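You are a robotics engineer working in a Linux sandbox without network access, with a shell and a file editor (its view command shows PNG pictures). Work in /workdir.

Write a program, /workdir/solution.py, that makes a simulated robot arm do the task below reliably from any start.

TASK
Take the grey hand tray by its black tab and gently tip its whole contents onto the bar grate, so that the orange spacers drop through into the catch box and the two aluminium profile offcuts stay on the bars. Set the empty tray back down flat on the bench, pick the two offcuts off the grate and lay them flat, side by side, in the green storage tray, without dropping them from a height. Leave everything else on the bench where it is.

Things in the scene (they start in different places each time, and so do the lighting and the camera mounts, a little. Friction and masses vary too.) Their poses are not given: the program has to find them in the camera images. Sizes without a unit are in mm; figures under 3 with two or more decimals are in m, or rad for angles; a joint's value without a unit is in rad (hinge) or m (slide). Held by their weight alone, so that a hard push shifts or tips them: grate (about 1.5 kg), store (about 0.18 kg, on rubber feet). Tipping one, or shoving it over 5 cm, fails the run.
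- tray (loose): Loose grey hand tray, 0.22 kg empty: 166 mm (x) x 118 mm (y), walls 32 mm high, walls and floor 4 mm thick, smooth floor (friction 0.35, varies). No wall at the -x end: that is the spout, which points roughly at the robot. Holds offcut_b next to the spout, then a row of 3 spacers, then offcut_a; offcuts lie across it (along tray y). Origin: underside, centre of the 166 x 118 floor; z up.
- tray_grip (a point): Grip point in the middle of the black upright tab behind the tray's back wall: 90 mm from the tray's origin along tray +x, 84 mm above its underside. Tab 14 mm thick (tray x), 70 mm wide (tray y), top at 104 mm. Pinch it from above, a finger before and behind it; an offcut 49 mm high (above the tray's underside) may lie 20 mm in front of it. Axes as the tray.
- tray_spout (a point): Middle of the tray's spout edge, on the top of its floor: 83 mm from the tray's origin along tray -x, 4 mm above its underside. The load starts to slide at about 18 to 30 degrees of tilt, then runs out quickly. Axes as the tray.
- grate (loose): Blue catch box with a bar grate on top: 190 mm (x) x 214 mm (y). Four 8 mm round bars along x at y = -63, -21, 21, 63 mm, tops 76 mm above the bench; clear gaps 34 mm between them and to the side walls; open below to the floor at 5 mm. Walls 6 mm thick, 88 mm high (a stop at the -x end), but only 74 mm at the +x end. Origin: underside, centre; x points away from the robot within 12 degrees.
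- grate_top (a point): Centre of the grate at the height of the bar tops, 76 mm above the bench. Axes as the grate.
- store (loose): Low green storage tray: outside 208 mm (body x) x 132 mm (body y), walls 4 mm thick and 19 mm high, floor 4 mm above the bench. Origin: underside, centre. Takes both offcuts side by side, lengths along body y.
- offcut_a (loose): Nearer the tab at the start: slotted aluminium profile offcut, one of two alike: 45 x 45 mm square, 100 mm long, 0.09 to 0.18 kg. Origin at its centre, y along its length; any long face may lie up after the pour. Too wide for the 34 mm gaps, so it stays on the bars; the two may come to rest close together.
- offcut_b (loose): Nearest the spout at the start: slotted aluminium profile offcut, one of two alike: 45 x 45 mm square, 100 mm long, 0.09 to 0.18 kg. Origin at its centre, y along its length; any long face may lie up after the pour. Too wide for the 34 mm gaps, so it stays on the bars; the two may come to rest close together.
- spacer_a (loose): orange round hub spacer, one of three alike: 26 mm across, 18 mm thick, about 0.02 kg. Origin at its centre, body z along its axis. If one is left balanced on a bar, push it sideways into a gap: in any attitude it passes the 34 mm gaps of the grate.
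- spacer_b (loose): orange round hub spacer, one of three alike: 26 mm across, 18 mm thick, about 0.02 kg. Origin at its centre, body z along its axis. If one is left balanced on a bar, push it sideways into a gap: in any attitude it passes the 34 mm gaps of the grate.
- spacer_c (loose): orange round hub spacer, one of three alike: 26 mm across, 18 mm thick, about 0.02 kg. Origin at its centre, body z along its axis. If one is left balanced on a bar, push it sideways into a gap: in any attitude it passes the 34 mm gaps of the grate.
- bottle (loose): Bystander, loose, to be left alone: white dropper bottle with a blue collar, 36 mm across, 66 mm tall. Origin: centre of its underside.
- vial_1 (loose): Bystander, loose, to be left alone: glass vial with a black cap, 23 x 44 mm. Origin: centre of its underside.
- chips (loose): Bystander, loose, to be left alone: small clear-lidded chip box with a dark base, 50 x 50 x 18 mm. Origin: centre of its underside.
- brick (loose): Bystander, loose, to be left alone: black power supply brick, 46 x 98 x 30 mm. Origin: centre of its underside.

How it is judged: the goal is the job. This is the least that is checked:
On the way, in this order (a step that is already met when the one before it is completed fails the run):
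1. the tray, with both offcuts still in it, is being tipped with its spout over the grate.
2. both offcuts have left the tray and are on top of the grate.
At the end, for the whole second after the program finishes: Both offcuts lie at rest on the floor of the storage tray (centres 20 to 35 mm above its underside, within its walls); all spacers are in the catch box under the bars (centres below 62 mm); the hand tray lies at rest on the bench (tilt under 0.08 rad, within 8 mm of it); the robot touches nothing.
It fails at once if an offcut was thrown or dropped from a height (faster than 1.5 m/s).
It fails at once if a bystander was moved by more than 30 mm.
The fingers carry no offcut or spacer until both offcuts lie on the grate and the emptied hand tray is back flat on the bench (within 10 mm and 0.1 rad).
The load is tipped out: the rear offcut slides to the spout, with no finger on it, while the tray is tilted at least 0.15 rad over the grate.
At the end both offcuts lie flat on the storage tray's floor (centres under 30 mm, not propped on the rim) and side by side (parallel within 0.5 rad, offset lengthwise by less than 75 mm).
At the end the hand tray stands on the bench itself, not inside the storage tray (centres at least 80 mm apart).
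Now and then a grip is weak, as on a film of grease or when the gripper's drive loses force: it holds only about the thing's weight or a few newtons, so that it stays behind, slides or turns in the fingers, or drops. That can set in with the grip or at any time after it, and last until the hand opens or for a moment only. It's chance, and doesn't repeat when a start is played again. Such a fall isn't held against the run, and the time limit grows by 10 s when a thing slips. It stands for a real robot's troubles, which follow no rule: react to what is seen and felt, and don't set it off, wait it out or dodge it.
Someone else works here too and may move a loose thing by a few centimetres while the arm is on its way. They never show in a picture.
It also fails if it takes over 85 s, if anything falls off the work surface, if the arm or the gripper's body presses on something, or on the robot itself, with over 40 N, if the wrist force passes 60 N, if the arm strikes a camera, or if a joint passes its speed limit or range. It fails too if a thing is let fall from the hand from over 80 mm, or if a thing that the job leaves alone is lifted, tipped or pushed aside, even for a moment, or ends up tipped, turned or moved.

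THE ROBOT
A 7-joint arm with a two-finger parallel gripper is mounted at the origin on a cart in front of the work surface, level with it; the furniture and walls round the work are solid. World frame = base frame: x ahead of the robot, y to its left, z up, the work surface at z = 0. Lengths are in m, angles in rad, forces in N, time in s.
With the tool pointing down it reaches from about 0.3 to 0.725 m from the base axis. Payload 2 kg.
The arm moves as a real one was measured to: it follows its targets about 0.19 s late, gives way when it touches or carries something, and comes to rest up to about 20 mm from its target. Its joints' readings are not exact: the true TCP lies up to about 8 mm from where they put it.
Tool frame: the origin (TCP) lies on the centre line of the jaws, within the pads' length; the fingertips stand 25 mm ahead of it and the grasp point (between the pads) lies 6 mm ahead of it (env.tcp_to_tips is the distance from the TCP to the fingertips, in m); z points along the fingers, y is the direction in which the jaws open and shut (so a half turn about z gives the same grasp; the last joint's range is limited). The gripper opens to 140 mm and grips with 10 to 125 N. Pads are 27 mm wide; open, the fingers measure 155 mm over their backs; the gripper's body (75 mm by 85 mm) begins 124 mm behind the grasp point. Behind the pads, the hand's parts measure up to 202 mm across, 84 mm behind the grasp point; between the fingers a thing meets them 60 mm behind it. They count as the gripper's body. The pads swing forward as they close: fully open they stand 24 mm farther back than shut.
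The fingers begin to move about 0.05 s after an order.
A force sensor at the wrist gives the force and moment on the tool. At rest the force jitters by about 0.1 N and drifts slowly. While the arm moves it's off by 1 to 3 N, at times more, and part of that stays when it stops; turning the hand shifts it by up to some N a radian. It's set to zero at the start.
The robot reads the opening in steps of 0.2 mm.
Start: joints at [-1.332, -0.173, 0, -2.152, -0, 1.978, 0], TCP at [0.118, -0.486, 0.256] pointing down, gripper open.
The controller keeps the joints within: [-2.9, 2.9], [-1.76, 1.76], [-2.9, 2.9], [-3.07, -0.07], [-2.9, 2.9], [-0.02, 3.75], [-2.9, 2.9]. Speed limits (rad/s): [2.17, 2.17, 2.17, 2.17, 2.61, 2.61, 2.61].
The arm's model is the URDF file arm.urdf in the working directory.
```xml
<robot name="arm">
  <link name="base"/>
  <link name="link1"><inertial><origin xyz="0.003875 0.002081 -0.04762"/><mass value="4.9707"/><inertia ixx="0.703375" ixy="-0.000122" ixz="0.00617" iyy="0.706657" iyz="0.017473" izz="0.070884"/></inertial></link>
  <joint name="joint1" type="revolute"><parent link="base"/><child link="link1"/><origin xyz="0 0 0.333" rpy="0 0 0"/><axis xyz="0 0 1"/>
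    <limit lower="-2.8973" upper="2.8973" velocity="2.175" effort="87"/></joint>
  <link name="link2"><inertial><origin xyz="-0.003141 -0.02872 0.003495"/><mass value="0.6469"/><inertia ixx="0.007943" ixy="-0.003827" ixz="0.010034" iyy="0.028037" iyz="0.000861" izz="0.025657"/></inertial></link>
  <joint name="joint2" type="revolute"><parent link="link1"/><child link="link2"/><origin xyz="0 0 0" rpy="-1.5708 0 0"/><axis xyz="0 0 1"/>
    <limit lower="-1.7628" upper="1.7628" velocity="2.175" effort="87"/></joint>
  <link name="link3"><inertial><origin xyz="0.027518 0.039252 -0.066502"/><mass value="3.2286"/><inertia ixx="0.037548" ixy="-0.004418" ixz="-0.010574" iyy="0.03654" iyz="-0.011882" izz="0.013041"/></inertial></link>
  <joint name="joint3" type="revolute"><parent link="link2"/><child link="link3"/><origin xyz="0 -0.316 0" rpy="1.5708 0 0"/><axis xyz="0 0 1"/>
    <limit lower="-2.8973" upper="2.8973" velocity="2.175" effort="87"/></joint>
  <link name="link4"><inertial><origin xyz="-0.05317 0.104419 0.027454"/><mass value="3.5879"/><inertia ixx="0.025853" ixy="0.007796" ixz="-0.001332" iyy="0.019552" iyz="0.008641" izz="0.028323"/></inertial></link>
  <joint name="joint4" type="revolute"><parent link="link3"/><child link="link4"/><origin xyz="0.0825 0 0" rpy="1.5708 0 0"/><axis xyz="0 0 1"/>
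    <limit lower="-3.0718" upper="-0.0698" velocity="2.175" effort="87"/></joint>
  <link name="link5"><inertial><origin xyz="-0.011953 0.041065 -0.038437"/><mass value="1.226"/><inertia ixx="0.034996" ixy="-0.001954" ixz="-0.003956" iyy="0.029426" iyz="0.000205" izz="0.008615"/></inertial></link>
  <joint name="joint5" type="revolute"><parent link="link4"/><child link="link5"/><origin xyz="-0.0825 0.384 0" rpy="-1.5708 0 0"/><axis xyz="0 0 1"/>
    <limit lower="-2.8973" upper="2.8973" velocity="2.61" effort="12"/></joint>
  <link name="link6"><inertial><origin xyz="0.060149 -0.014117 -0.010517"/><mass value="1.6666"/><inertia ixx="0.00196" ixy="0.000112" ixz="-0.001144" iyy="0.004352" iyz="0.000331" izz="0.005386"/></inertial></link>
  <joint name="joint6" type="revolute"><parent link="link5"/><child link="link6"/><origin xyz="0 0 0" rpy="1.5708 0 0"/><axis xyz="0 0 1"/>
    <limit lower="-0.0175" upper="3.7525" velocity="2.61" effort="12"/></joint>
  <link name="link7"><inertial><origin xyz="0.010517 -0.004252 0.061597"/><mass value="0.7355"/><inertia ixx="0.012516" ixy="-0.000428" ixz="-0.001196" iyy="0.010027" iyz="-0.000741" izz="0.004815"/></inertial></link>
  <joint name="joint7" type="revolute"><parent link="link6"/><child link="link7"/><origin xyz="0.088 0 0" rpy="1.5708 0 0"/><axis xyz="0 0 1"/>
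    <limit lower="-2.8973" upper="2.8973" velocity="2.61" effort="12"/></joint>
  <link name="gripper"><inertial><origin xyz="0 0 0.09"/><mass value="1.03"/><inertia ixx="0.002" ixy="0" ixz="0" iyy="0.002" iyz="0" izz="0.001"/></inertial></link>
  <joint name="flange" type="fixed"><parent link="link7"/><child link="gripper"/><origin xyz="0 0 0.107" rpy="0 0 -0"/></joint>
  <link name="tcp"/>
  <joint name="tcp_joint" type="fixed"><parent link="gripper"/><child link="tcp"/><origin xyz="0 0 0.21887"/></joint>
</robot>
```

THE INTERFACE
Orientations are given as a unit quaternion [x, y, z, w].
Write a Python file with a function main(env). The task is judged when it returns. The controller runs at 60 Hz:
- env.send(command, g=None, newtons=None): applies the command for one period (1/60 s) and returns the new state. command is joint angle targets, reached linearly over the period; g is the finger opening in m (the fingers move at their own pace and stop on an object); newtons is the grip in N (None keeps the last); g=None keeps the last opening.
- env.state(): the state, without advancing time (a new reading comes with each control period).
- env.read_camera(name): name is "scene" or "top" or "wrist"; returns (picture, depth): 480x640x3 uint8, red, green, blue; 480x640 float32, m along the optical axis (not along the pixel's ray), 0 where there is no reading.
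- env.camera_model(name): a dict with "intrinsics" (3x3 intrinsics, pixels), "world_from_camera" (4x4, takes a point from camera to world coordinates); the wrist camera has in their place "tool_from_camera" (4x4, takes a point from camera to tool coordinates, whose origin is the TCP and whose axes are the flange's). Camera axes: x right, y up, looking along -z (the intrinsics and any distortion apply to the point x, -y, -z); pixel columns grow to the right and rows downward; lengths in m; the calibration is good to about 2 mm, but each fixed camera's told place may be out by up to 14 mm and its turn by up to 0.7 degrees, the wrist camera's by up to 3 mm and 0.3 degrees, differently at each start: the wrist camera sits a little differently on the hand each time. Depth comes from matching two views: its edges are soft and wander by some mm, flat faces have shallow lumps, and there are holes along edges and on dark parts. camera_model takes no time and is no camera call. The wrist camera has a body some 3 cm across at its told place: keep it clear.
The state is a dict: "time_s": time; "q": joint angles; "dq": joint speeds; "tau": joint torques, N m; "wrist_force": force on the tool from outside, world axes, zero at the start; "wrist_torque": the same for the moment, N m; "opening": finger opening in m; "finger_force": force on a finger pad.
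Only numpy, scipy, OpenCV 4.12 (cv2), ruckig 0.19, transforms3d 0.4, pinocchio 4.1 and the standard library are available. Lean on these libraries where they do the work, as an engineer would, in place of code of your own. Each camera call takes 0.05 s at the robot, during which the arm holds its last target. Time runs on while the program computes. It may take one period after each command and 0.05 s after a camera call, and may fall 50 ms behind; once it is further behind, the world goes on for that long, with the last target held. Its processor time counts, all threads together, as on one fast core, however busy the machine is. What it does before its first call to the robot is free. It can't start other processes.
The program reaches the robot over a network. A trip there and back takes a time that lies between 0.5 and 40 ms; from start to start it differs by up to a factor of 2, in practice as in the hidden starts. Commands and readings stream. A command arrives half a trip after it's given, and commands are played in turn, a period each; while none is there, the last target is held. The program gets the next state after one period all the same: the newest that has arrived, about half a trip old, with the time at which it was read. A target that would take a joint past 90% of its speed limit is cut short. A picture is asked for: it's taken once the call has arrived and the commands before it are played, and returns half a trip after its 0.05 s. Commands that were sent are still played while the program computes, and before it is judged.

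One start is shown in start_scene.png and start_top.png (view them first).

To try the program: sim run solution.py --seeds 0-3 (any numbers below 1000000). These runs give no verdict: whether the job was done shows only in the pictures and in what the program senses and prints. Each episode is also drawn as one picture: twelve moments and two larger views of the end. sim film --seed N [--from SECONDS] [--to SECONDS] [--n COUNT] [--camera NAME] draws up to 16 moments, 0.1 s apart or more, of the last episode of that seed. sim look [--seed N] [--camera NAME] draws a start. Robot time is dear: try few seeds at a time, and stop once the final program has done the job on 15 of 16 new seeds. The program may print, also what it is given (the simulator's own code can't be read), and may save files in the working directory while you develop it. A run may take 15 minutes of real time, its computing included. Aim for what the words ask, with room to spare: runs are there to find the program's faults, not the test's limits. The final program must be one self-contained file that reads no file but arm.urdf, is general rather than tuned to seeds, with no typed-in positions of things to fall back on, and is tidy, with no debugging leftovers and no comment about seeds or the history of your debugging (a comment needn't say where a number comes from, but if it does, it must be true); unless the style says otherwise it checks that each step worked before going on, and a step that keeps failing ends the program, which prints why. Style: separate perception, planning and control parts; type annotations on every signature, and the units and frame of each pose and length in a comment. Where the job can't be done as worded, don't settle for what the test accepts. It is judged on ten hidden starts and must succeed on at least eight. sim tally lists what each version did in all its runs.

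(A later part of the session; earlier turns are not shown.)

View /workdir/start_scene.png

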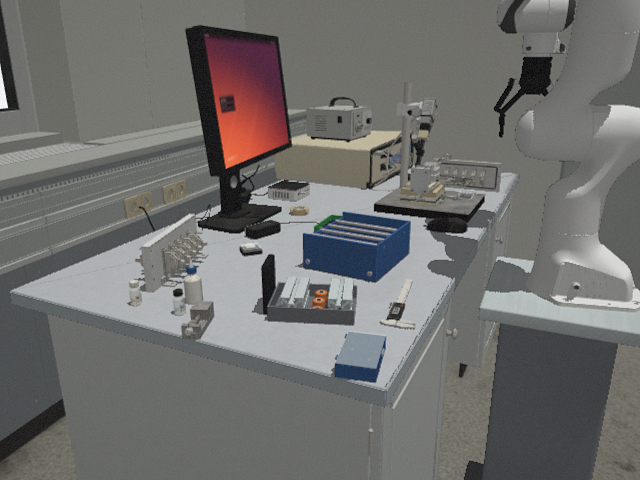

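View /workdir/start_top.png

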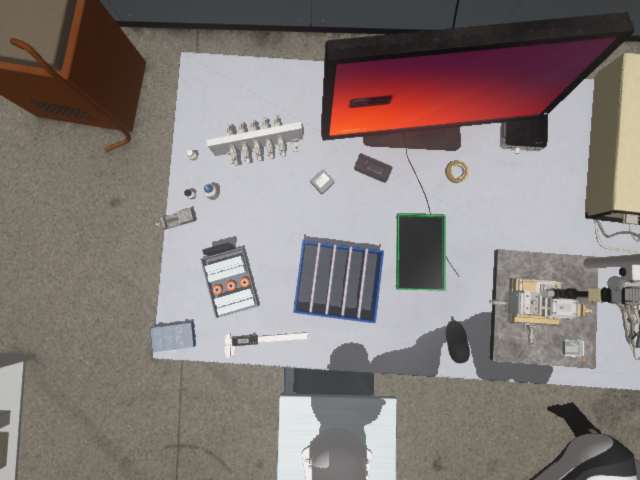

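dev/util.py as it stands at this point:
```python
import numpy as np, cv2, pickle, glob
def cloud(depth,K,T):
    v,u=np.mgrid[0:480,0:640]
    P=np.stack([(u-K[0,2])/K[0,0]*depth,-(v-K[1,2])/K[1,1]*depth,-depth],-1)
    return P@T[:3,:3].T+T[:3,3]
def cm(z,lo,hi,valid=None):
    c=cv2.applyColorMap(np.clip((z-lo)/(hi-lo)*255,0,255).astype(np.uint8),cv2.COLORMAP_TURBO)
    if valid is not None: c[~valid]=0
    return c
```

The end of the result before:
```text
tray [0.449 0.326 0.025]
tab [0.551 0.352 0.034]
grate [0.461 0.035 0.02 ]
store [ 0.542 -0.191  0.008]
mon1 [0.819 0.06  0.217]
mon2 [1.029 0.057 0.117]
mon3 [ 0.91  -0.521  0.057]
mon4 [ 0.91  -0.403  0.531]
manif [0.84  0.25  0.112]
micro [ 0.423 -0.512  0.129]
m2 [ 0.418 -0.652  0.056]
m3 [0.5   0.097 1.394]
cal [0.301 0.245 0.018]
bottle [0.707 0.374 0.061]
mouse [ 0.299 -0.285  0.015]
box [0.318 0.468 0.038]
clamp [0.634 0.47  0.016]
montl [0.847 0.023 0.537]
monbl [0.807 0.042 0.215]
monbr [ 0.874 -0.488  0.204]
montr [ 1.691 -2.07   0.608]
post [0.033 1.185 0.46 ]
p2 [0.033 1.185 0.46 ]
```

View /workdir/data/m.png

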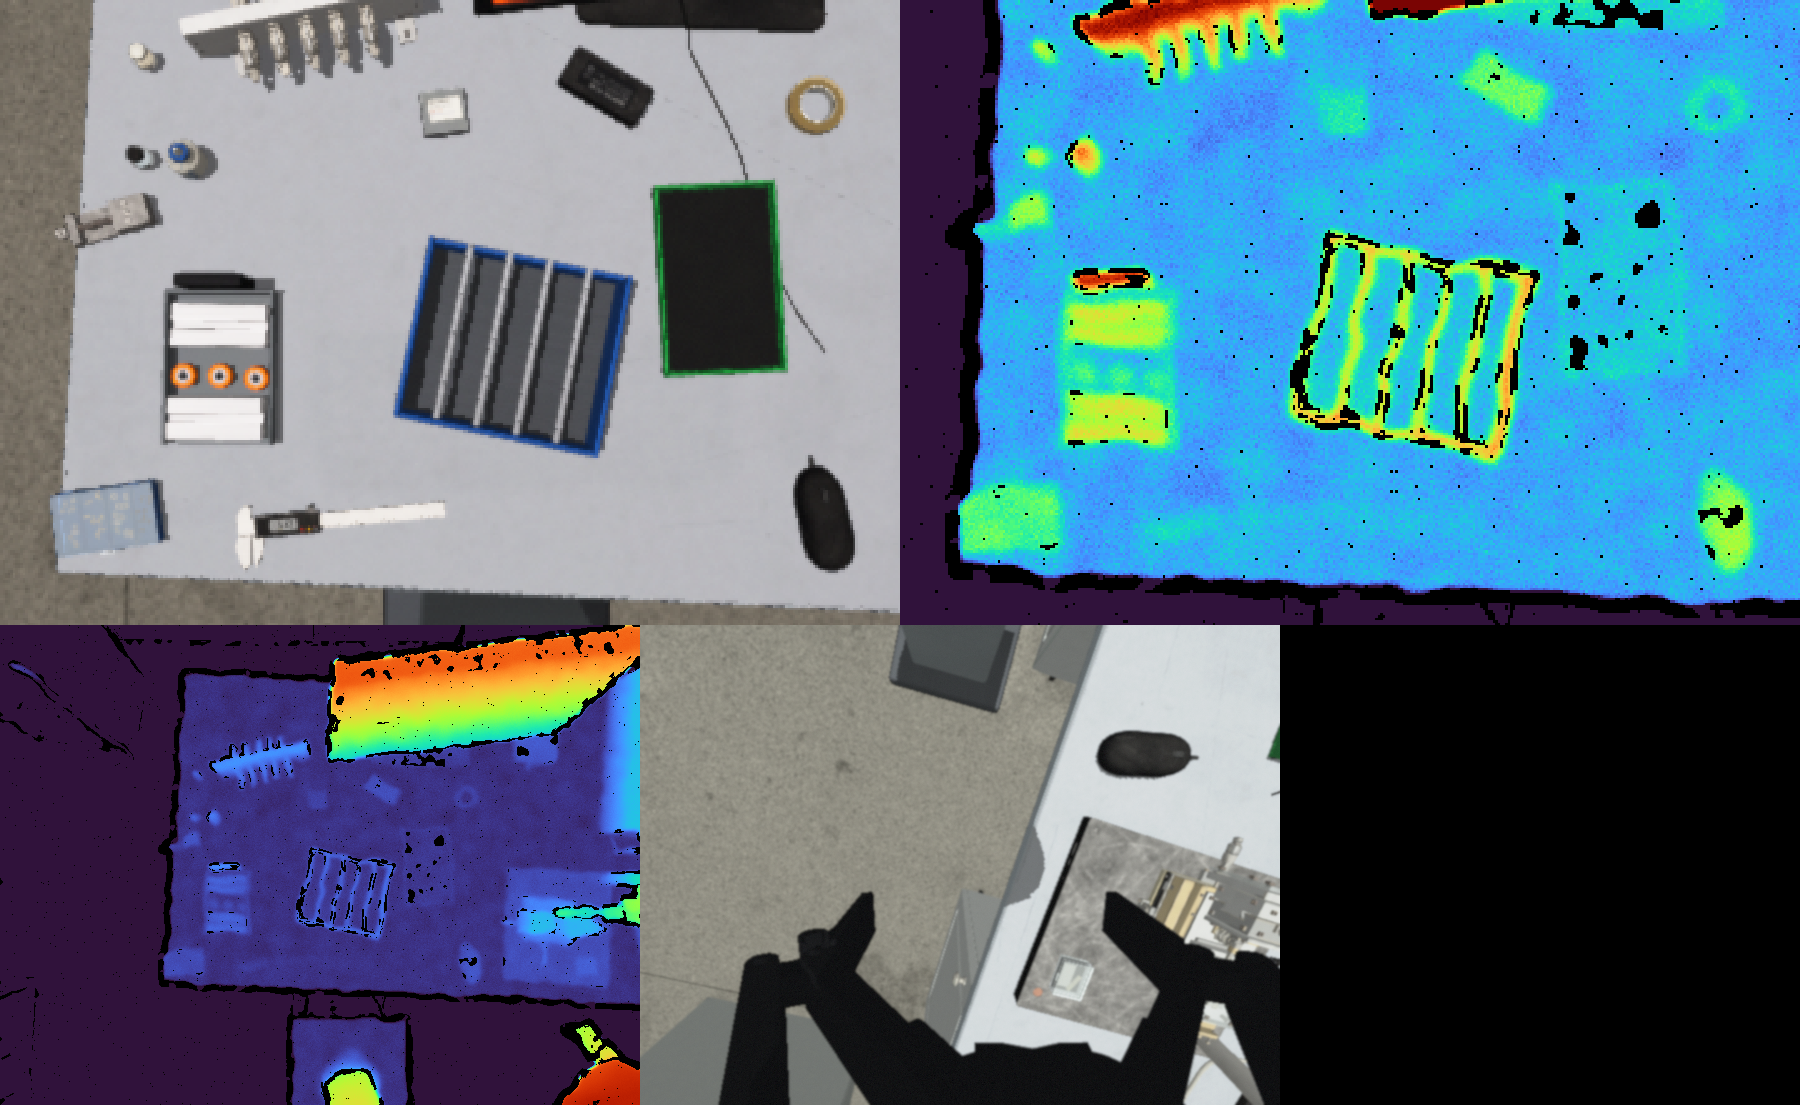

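```bash
cd /workdir; cat > dev/probe.py <<'E'
import numpy as np, pickle, time, pinocchio as pin
M=pin.buildModelFromUrdf('arm.urdf'); D=M.createData(); F=M.getFrameId('tcp')
def fk(q):
    pin.framesForwardKinematics(M,D,q); return D.oMf[F].homogeneous.copy()
def ik(T,q):
    q=q.copy()
    for i in range(60):
        C=fk(q); e=np.r_[T[:3,3]-C[:3,3],pin.log3(T[:3,:3]@C[:3,:3].T)]
        J=pin.computeFrameJacobian(M,D,q,F,pin.LOCAL_WORLD_ALIGNED)
        Jp=J.T@np.linalg.inv(J@J.T+1e-5*np.eye(6))
        n=np.zeros(7); n[2]=-q[2]
        dq=Jp@e+(np.eye(7)-Jp@J)@n*.5
        q+=dq*min(1,.3/max(1e-9,abs(dq).max()))
    return q
def down(x,y,z,yaw):
    T=np.eye(4); c,s=np.cos(yaw),np.sin(yaw)
    T[:3,:3]=[[c,s,0],[s,-c,0],[0,0,-1]]; T[:3,3]=x,y,z; return T
def main(env):
    log=[];shots=[]
    cams={n:env.camera_model(n) for n in ('top','wrist','scene')}
    top=env.read_camera('top')
    q=env.state()['q'].copy()
    def go(T,dur,g=None,hold=1.0):
        nonlocal q
        q1=ik(T,q)
        for i in range(int((dur+hold)*60)):
            s=min(1,i/60/dur); s=s**3*(10-15*s+6*s*s)
            c=q+(q1-q)*s
            st=env.send(c,g); log.append((c,st))
        q=q1
        print(q1.round(2),((fk(st['q'])-T)[:3,3]*1000).round(1),(st['q']-q1).round(4),st['wrist_force'].round(2),st['wrist_torque'].round(2))
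        shots.append((env.read_camera('wrist'),env.state()))
    go(down(.46,-.18,.25,0),2)
    go(down(.46,.04,.25,0),1.2)
    go(down(.46,.04,.17,0),1.0)
    go(down(.50,.33,.22,np.pi/2),2,g=.06)
    go(down(.53,.34,.15,np.pi/2),1.0)
    go(down(.50,.33,.22,0),1.5,g=0.014)
    go(down(.50,.33,.22,-np.pi/2+.2),1.5,g=.14)
    pickle.dump(dict(log=log,shots=shots,cams=cams,top=top),open('/workdir/data/probe_%d.pkl'%int(time.time()*1000%1e9),'wb'))
E
time sim run dev/probe.py --seeds 0; ls pics data
```

```text
seed 0: ran (19.07 s)
  peaks (forces smoothed over 0.04 s; joint_speed as a share of its limit): {'wrist_N': 1.88, 'joint_speed': 0.73}
  printed:
    [-0.37 -0.19  0.   -2.18 -0.    2.   -0.37] [ 0.9  1.2 -3.3] [-0.0027  0.0217  0.0059  0.019   0.     -0.017   0.0235] [-0.82 -0.34 -0.35] [-0.14  0.    0.01]
    [ 0.09 -0.29  0.   -2.28 -0.    2.    0.09] [ 1.  -0.5 -3.9] [-0.0034  0.028   0.0024  0.0228  0.     -0.0185 -0.0206] [-0.8  -0.36  0.04] [-0.1  -0.03  0.01]
    [ 0.09 -0.2   0.   -2.42 -0.    2.21  0.09] [-2.7 -0.8 -2.5] [-0.0034  0.0108  0.0023  0.0087  0.     -0.0162 -0.0206] [-0.83 -0.13  0.  ] [-0.1  -0.01  0.01]
    [ 0.58  0.15  0.   -1.86 -0.    2.01 -0.99] [-2.   0.1 -5.8] [-0.0004 -0.0111  0.0023 -0.0326  0.      0.0328  0.0228] [-0.42 -1.45  0.16] [-0.2  -0.09  0.02]
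    [ 0.57  0.3  -0.   -1.83 -0.    2.13 -1.  ] [-8.4 -1.1 -4.9] [ 0.0125 -0.0045 -0.0064 -0.0165  0.     -0.0026  0.0254] [-0.33 -1.12 -0.25] [-0.16 -0.14  0.02]
    [ 0.58  0.15 -0.   -1.86 -0.    2.01  0.58] [10.5  2.8 -6.8] [ 0.0026  0.0283 -0.0081  0.0183 -0.      0.0184 -0.0246] [-0.69 -0.45 -0.2 ] [-0.12  0.02  0.01]
    [ 0.58  0.15 -0.   -1.86 -0.    2.01  1.95] [ 9.7  2.4 -7.2] [ 0.0028  0.0283 -0.0081  0.018   0.      0.016  -0.0244] [-0.04 -0.03 -0.06] [-0.   -0.04 -0.01]
seed 0 drawn, picture: /workdir/pics/film_3_0.png
1 run
data:
m.png
probe_215005655.pkl
start_214841069.pkl
start_214841148.pkl

pics:
film_3_0.png
look_1.png
look_2.png
look_3.png
look_4.png
look_5.png
look_6.png
look_7.png
look_8.png

real	0m31.901s
user	0m0.025s
sys	0m0.008s
```

```bash
cd /workdir; cat >> dev/util.py <<'E'
def plot(series,w=1500,h=220):
    out=[]
    cols=[(200,0,0),(0,0,220),(0,150,0),(0,150,200),(150,0,150),(100,100,0),(0,0,0)]
    for name,t,ys in series:
        im=np.full((h,w,3),255,np.uint8); ys=np.asarray(ys).reshape(len(t),-1); t=np.asarray(t)
        lo,hi=ys.min(),ys.max()+1e-9
        X=lambda t_:(t_-t[0])/(t[-1]-t[0])*(w-1)
        for s in range(int(np.ceil(t[0])),int(t[-1])+1):
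            cv2.line(im,(int(X(s)),0),(int(X(s)),h),(225,225,225)); cv2.putText(im,str(s),(int(X(s)),h-3),0,.35,(0,0,0))
        if lo<0<hi: y0=int(h-10-(0-lo)/(hi-lo)*(h-20)); cv2.line(im,(0,y0),(w,y0),(190,190,190))
        for k in range(ys.shape[1]):
            cv2.polylines(im,[np.c_[X(t),h-10-(ys[:,k]-lo)/(hi-lo)*(h-20)].astype(np.int32)],False,cols[k%7],1,cv2.LINE_AA)
        cv2.putText(im,f'{name} [{lo:.4g},{hi:.4g}]',(5,14),0,.5,(0,0,0)); cv2.line(im,(0,h-1),(w,h-1),(0,0,0)); out.append(im)
    return np.vstack(out)
E
python -c "
import sys; sys.path.insert(0,'dev')
from util import *
from probe import fk
d=pickle.load(open(sorted(glob.glob('data/probe_*'))[0],'rb'))
m=d['cams']['wrist']
ims=[]
for i in (0,1,3,4,5):
  (rgb,dep),st=d['shots'][i]
  P=cloud(dep,m['intrinsics'],fk(st['q'])@m['tool_from_camera'])
  ims.append(np.vstack([rgb[...,::-1],cm(P[...,2],-.01,.12,dep>0)]))
cv2.imwrite('data/m.png',np.hstack(ims[:3]));cv2.imwrite('data/m3.png',np.hstack(ims[3:]))
L=d['log'];t=[s['time_s'] for c,s in L];C=np.array([c for c,s in L]);g=lambda k:np.array([s[k] for c,s in L])
cv2.imwrite('data/m2.png',plot([('err',t,np.clip(g('q')-C,-.1,.1)),('dq',t,g('dq')),('F',t,g('wrist_force')),('M',t,g('wrist_torque')),('open',t,g('opening'))]))
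Q=g('q');V=g('dq')
for j in range(7):
  best=[]
  for dl in range(0,8):
    e=(C[:len(C)-dl]-Q[dl:])[:,j]; v=V[dl:,j]; k=abs(v)>.03
    if k.sum()<10: continue
    a=np.gradient(V[:,j])[dl:]*60
    A=np.c_[v,np.sign(v),a,np.ones(len(v))][k]; x=np.linalg.lstsq(A,e[k],rcond=None)[0]; best.append((np.std(A@x-e[k]).round(4),dl,x.round(4)))
  if best: print(j,min(best,key=lambda b:b[0]), best[0])
"
```

View /workdir/data/m.png

View /workdir/data/m3.png

View /workdir/data/m2.png

View /workdir/pics/film_3_0.png

```text
0 (np.float64(0.0026), 5, array([0.1099, 0.0026, 0.0089, 0.0026])) (np.float64(0.004), 0, array([0.18  , 0.0049, 0.0206, 0.0049]))
1 (np.float64(0.0086), 7, array([ 0.1624,  0.0124,  0.0101, -0.0108])) (np.float64(0.0105), 0, array([ 0.2455,  0.0156,  0.028 , -0.0101]))
3 (np.float64(0.0095), 7, array([0.1278, 0.0226, 0.0031, 0.0058])) (np.float64(0.0105), 0, array([0.2378, 0.0221, 0.0222, 0.0068]))
5 (np.float64(0.0082), 7, array([ 0.1224,  0.0163,  0.0038, -0.0121])) (np.float64(0.0099), 0, array([ 0.2109,  0.0187,  0.0178, -0.011 ]))
6 (np.float64(0.0057), 4, array([ 0.1454,  0.0244,  0.0043, -0.0035])) (np.float64(0.0068), 0, array([ 0.2057,  0.0273,  0.0155, -0.0026]))
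```

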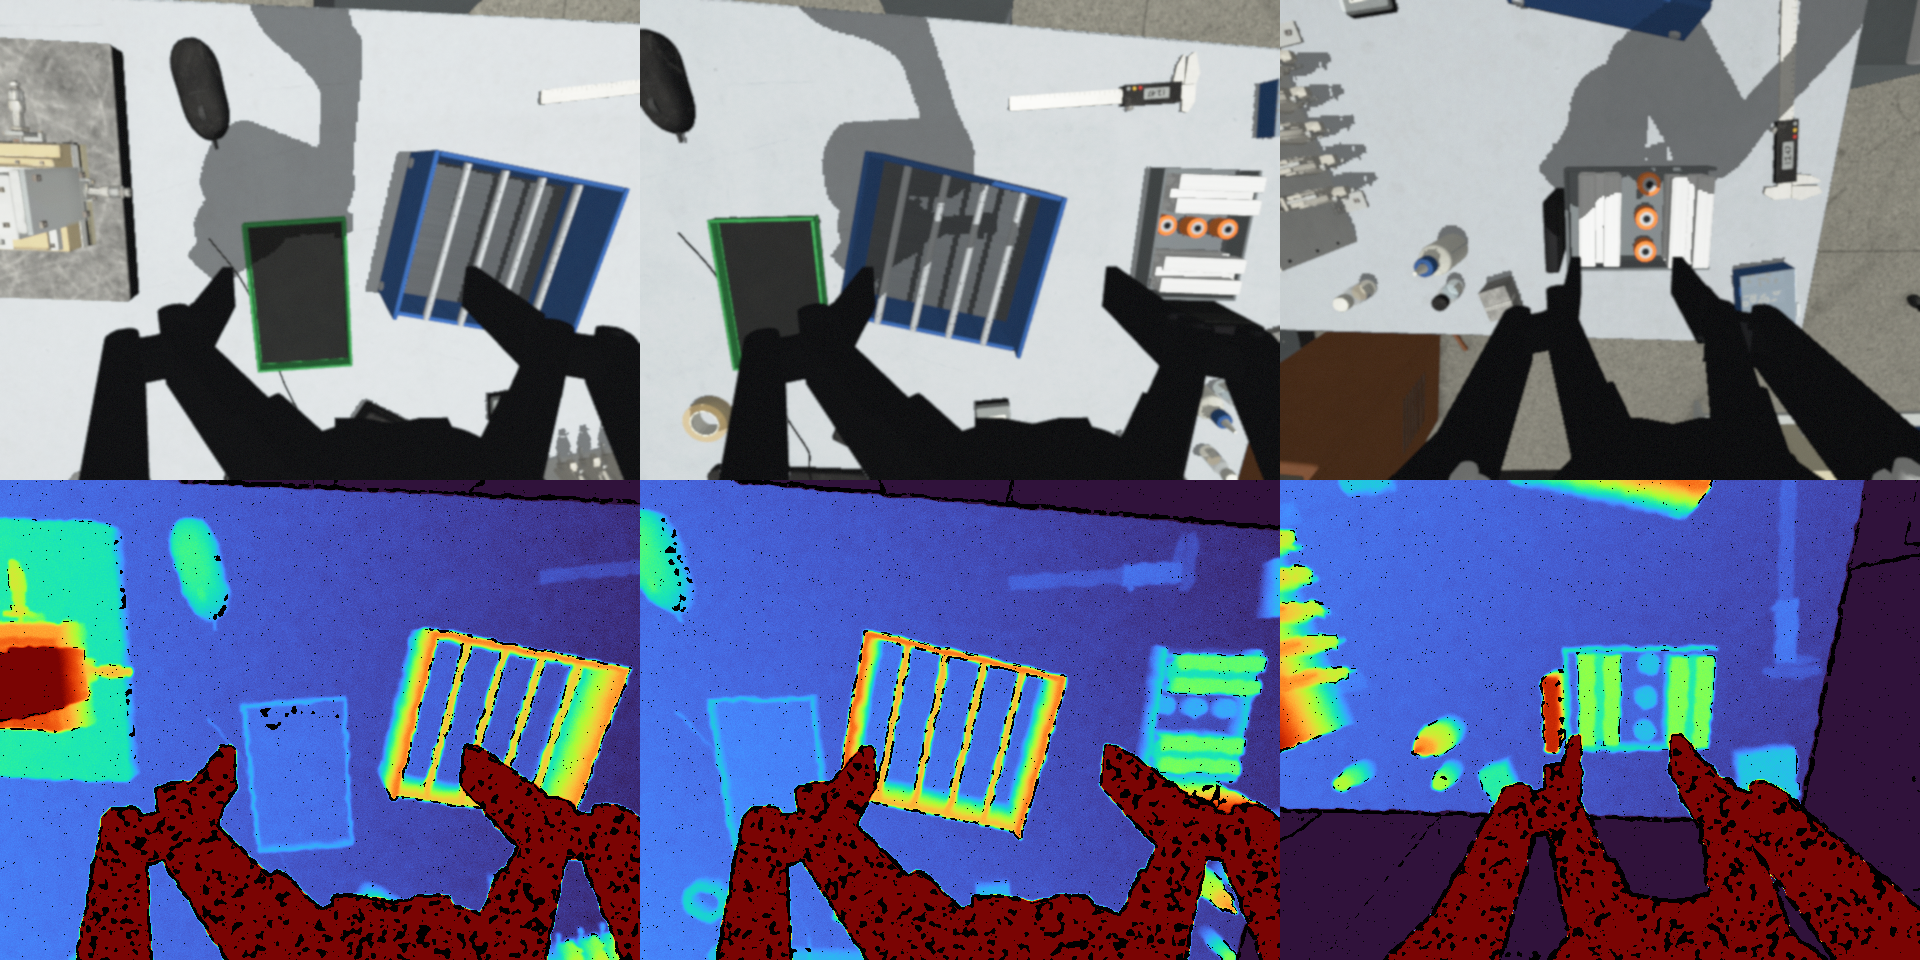

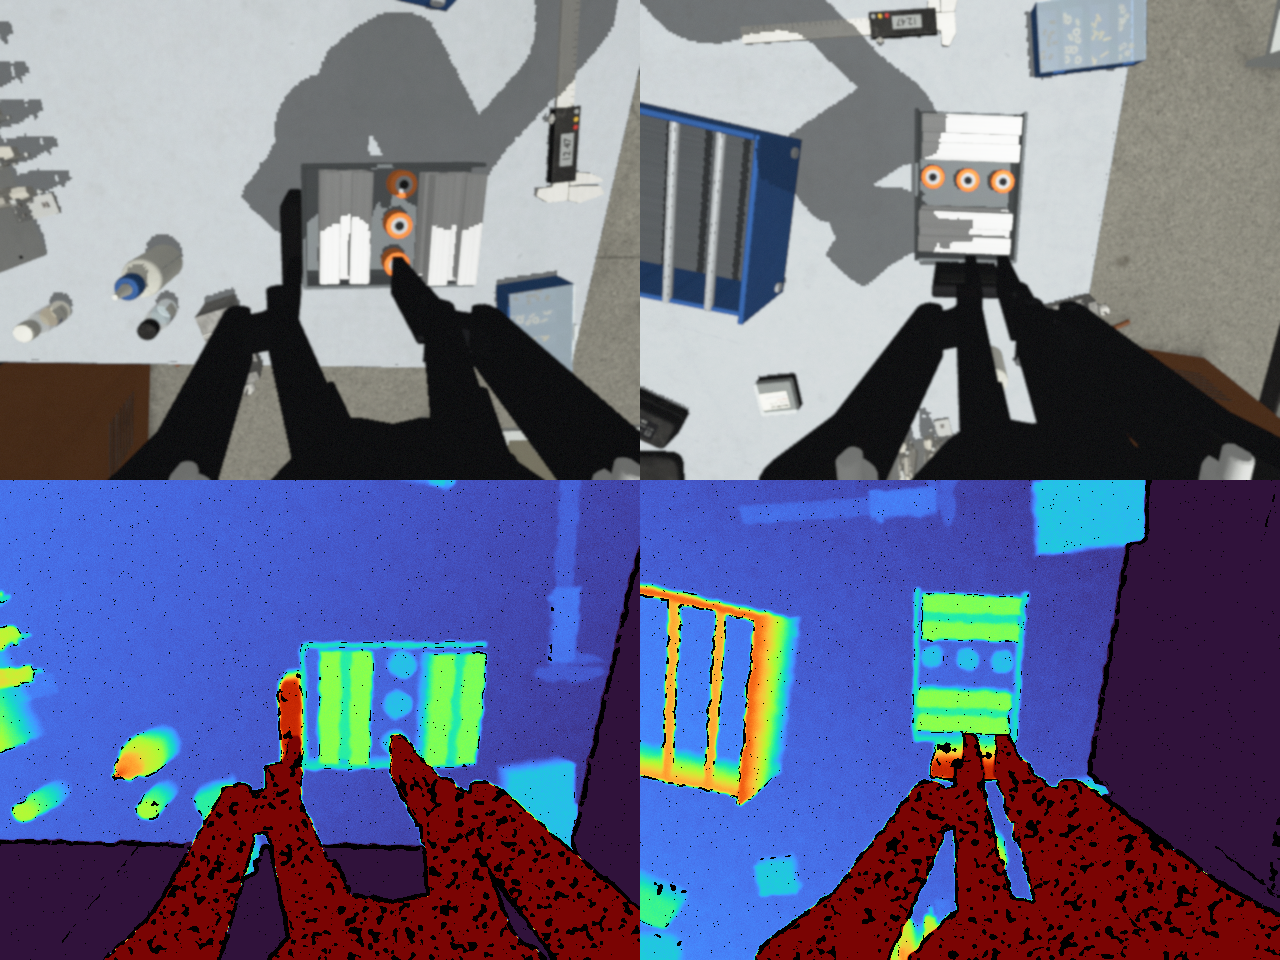

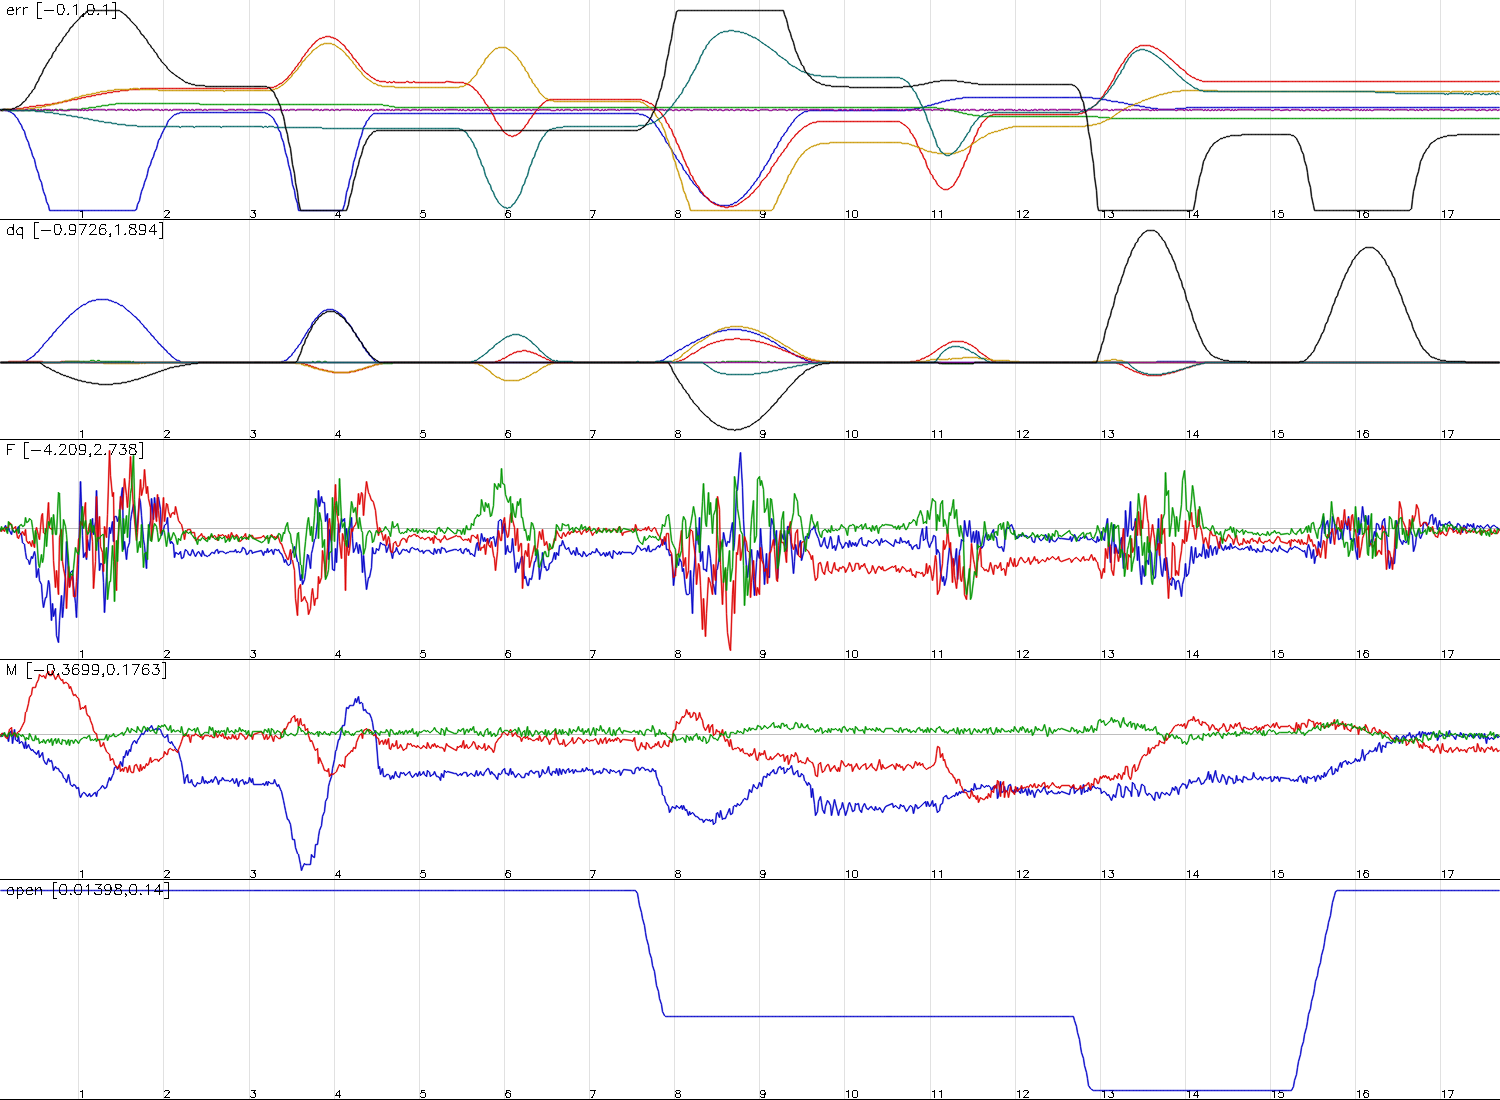

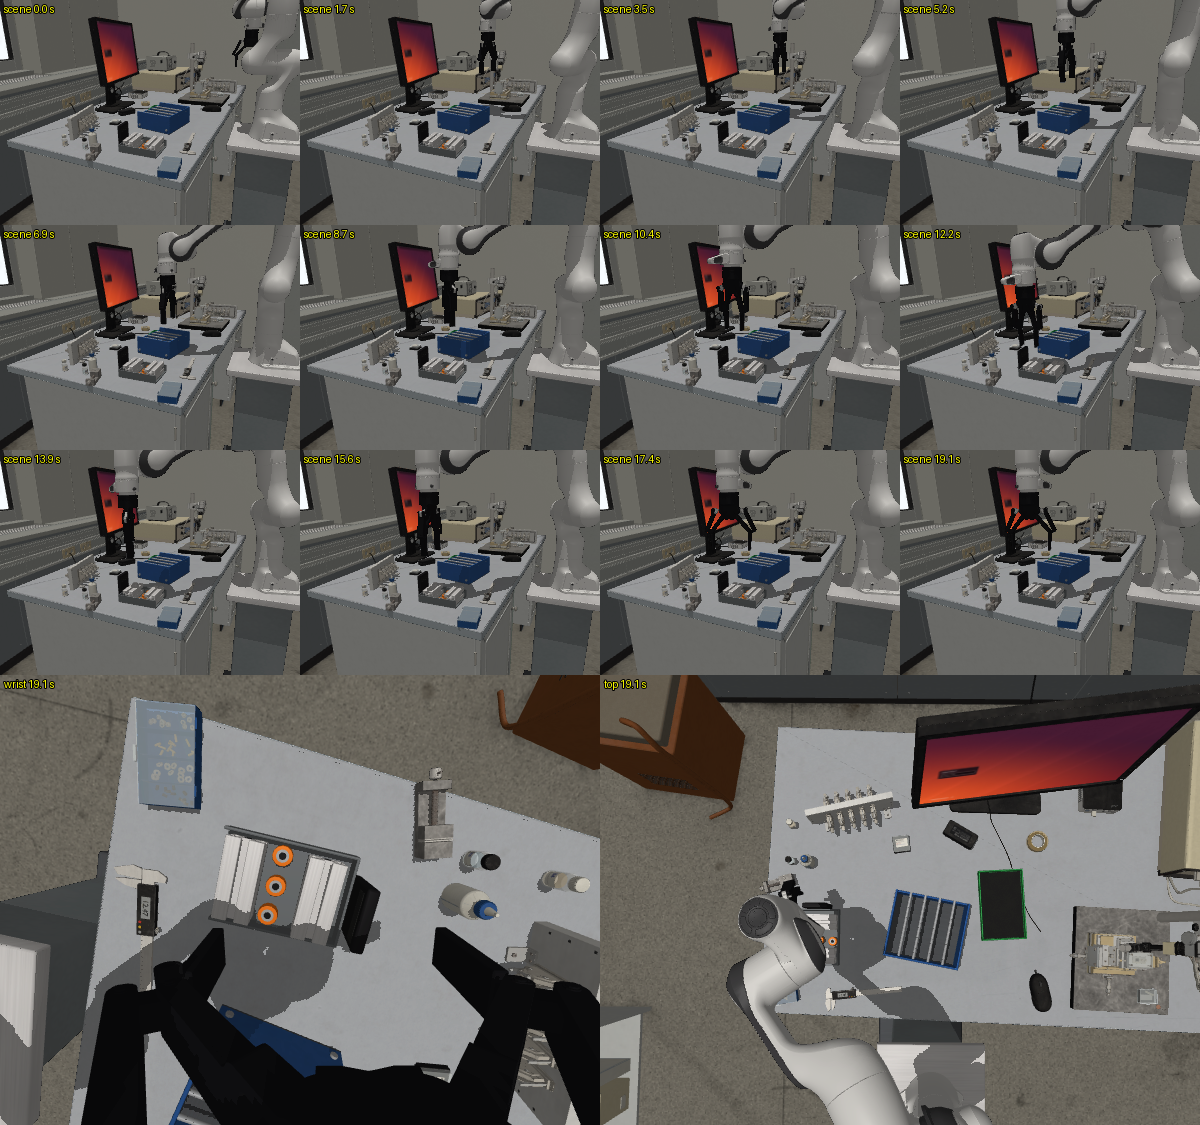

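```bash
cd /workdir; cat > dev/ident.py <<'E'
import sys; sys.path.insert(0,'dev')
from util import *
from probe import *
from scipy.optimize import least_squares
np.set_printoptions(suppress=True,linewidth=170,precision=4)
d=pickle.load(open(sorted(glob.glob('data/probe_*'))[0],'rb'))
m=d['cams']['wrist']
ims=[]
for (rgb,dep),st in d['shots']:
  T=fk(st['q'])@m['tool_from_camera']
  P=cloud(dep,m['intrinsics'],T)
  k=(dep>0)&(abs(P[...,2])<.015); 
  A=np.concatenate([P[...,:2]-T[:2,3],np.ones((480,640,1))],-1)
  for th in (.006,.004,.003,.002):
    x=np.linalg.lstsq(A[k],P[k][:,2],rcond=None)[0]; r=P[...,2]-A@x; k=(dep>0)&(abs(r)<th)
  print(x, 'cam frame',x[:2]@T[:2,:2],r[k].std(), T[2,3]); ims.append(cm(r,-.004,.004,dep>0))
cv2.imwrite('data/m.png',np.vstack([np.hstack(ims[:3]),np.hstack(ims[3:6])]))
L=d['log'];t=np.array([s['time_s'] for c,s in L]);C=np.array([c for c,s in L]);g=lambda k:np.array([s[k] for c,s in L])
Q=g('q');V=g('dq');TAU=g('tau')
print(np.unique(np.diff(t).round(4),return_counts=True))
from scipy.signal import savgol_filter
A=savgol_filter(V,11,2,deriv=1,axis=0)*60
G=np.array([pin.computeGeneralizedGravity(M,D,q).copy() for q in Q])
ID=np.array([pin.rnea(M,D,q,v,a).copy() for q,v,a in zip(Q,V,A)])
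J=np.array([pin.computeFrameJacobian(M,D,q,F,pin.LOCAL_WORLD_ALIGNED).copy() for q in Q])
print((TAU-G)[[0,170,300,420,590,720]])
Ff=M.getFrameId('gripper')
Jf=np.array([pin.computeFrameJacobian(M,D,q,Ff,pin.LOCAL_WORLD_ALIGNED).copy() for q in Q])
for nm,JJ in (('tcp',J),('flange',Jf)):
 Jt=np.einsum('nai,naj->nij',JJ[:,:3],JJ[:,:3]);Jr=np.einsum('nai,naj->nij',JJ[:,3:],JJ[:,3:])
 for dl in range(0,6):
  n=len(Q)-dl; E=C[:n]-Q[dl:]; v=V[dl:]
  cols=[E*np.eye(7)[j] for j in range(7)]+[np.einsum('nij,nj->ni',X[dl:],E) for X in (Jt,Jr)]+[-v*np.eye(7)[j] for j in range(7)]+[-np.einsum('nij,nj->ni',X[dl:],v) for X in (Jt,Jr)]+[np.ones((n,1))*np.eye(7)[j] for j in range(7)]
  X=np.stack([c.ravel() for c in cols],1); y=(TAU-G)[dl:].ravel()
  x=np.linalg.lstsq(X,y,rcond=None)[0]; print(nm,dl,(X@x-y).std().round(3),x.round(1))
cv2.imwrite('data/m2.png',plot([(f'j{j}',t,np.c_[(TAU-G)[:,j],(TAU-ID)[:,j],V[:,j]]) for j in range(7)],h=160))
E
python dev/ident.py
```

View /workdir/data/m.png

View /workdir/data/m2.png

```text
[ 0.0015 -0.0167  0.0019] cam frame [-0.0167 -0.0018] 0.000834553314604644 0.4484003212825277
[ 0.0071 -0.0151  0.0015] cam frame [-0.0152 -0.0067] 0.0008361230667627003 0.4483224630529586
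[ 0.0085 -0.0143  0.0017] cam frame [-0.0145 -0.008 ] 0.0007979828423880918 0.3692598009107242
[ 0.0153 -0.0065  0.0026] cam frame [-0.0154  0.006 ] 0.000819978983148059 0.4141363317232209
[ 0.0154 -0.0067  0.0028] cam frame [-0.0156  0.0062] 0.0007634633454798508 0.34595491041537874
[ 0.0129 -0.0124  0.0011] cam frame [-0.0127 -0.0123] 0.0008140647535066616 0.4127690594579956
[ 0.0083 -0.0107  0.0008] cam frame [ 0.0058 -0.0119] 0.0008096905173447122 0.41306391413843935
(array([0.0166, 0.0167, 0.0833, 0.0834, 0.0916, 0.0917]), array([342, 683,   2,   1,   1,   2]))
[[-0.0246 -0.3868 -0.0209  0.3239  0.0259  0.0645  0.0157]
 [ 0.0727 -1.7223 -0.3684  0.0439 -0.1346  0.6252 -0.5159]
 [-0.0861 -2.118  -0.3763  0.0175  0.1522  0.694   0.479 ]
 [-0.0732 -0.9422 -0.3528  0.3325  0.2129  0.72    0.497 ]
 [ 0.0925 -0.5629 -0.0295  1.9928 -0.1554 -0.6249 -0.5397]
 [-1.2299 -1.15   -0.3008  1.93   -0.1576  0.6433 -0.5227]]
tcp 0 0.275 [  23.9   44.    65.7   21.3 -596.2   24.     9.5  159.6    2.5    5.5    8.6   -3.4    5.9 -214.1    4.1    1.7   23.8    0.6   -0.1   -0.6   -0.     0.4   -0.     0.1
   -0. ]
tcp 1 0.255 [  29.3   46.4   63.8   21.2 -560.    24.7   11.8  176.9    2.7    6.1    8.9   -3.1    5.6 -206.     4.     2.    24.5    0.6   -0.1   -0.5   -0.     0.4   -0.     0.1
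   -0. ]
tcp 2 0.237 [  36.1   48.8   62.    20.8 -511.5   25.1   14.   194.7    2.9    6.8    9.    -3.     5.3 -196.5    3.8    2.3   24.8    0.6   -0.1   -0.4   -0.     0.3   -0.     0.1
    0. ]
tcp 3 0.224 [  44.4   51.2   60.3   20.3 -457.6   25.3   16.   212.4    3.3    7.5    9.1   -3.     5.  -185.7    3.6    2.5   24.5    0.6   -0.    -0.3   -0.     0.3   -0.     0.1
    0. ]
tcp 4 0.22 [  53.9   53.4   58.9   19.7 -403.2   25.4   17.5  229.4    3.7    8.1    9.1   -3.3    4.6 -173.9    3.3    2.5   23.5    0.6   -0.    -0.2   -0.     0.3   -0.     0.1
    0. ]
tcp 5 0.227 [  63.9   55.3   57.8   19.  -362.4   25.3   18.2  244.7    4.     8.4    8.9   -3.7    4.1 -161.     3.     2.3   21.8    0.6   -0.    -0.2   -0.     0.2   -0.     0.1
    0. ]
flange 0 0.244 [  13.1   30.4   67.1   28.  -353.    26.     8.2  198.9    4.1    3.5    6.3    6.     8.   -44.6    4.     1.4   30.7    0.9   -0.1   -0.6   -0.1    0.4    0.     0.1
   -0. ]
flange 1 0.212 [  15.5   30.8   65.    28.3 -326.4   26.6    9.7  227.3    5.2    3.7    6.4    6.7    7.8  -38.8    3.9    1.6   32.8    1.1   -0.1   -0.5   -0.1    0.3    0.     0.1
   -0. ]
flange 2 0.175 [  18.9   30.9   62.9   28.3 -288.9   26.9   10.9  260.1    6.8    4.     6.4    7.5    7.5  -31.8    3.6    1.7   34.7    1.3   -0.    -0.3   -0.     0.3    0.     0.1
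   -0. ]
flange 3 0.134 [  23.4   30.7   60.8   27.9 -240.1   26.7   11.6  297.4    9.     4.4    6.4    8.1    7.1  -23.4    3.3    1.7   36.3    1.6   -0.    -0.2   -0.     0.2    0.     0.
    0. ]
flange 4 0.087 [  29.5   30.2   58.7   27.2 -178.7   26.1   11.4  339.2   11.6    4.8    6.4    8.3    6.6  -13.5    2.9    1.5   37.3    1.8   -0.    -0.1   -0.     0.1    0.     0.
    0. ]
flange 5 0.04 [  37.2   29.6   56.8   26.2 -106.4   25.3   10.2  384.    14.4    5.3    6.4    8.2    6.1   -2.2    2.4    1.2   37.2    2.    -0.     0.1   -0.    -0.     0.    -0.
    0. ]
```

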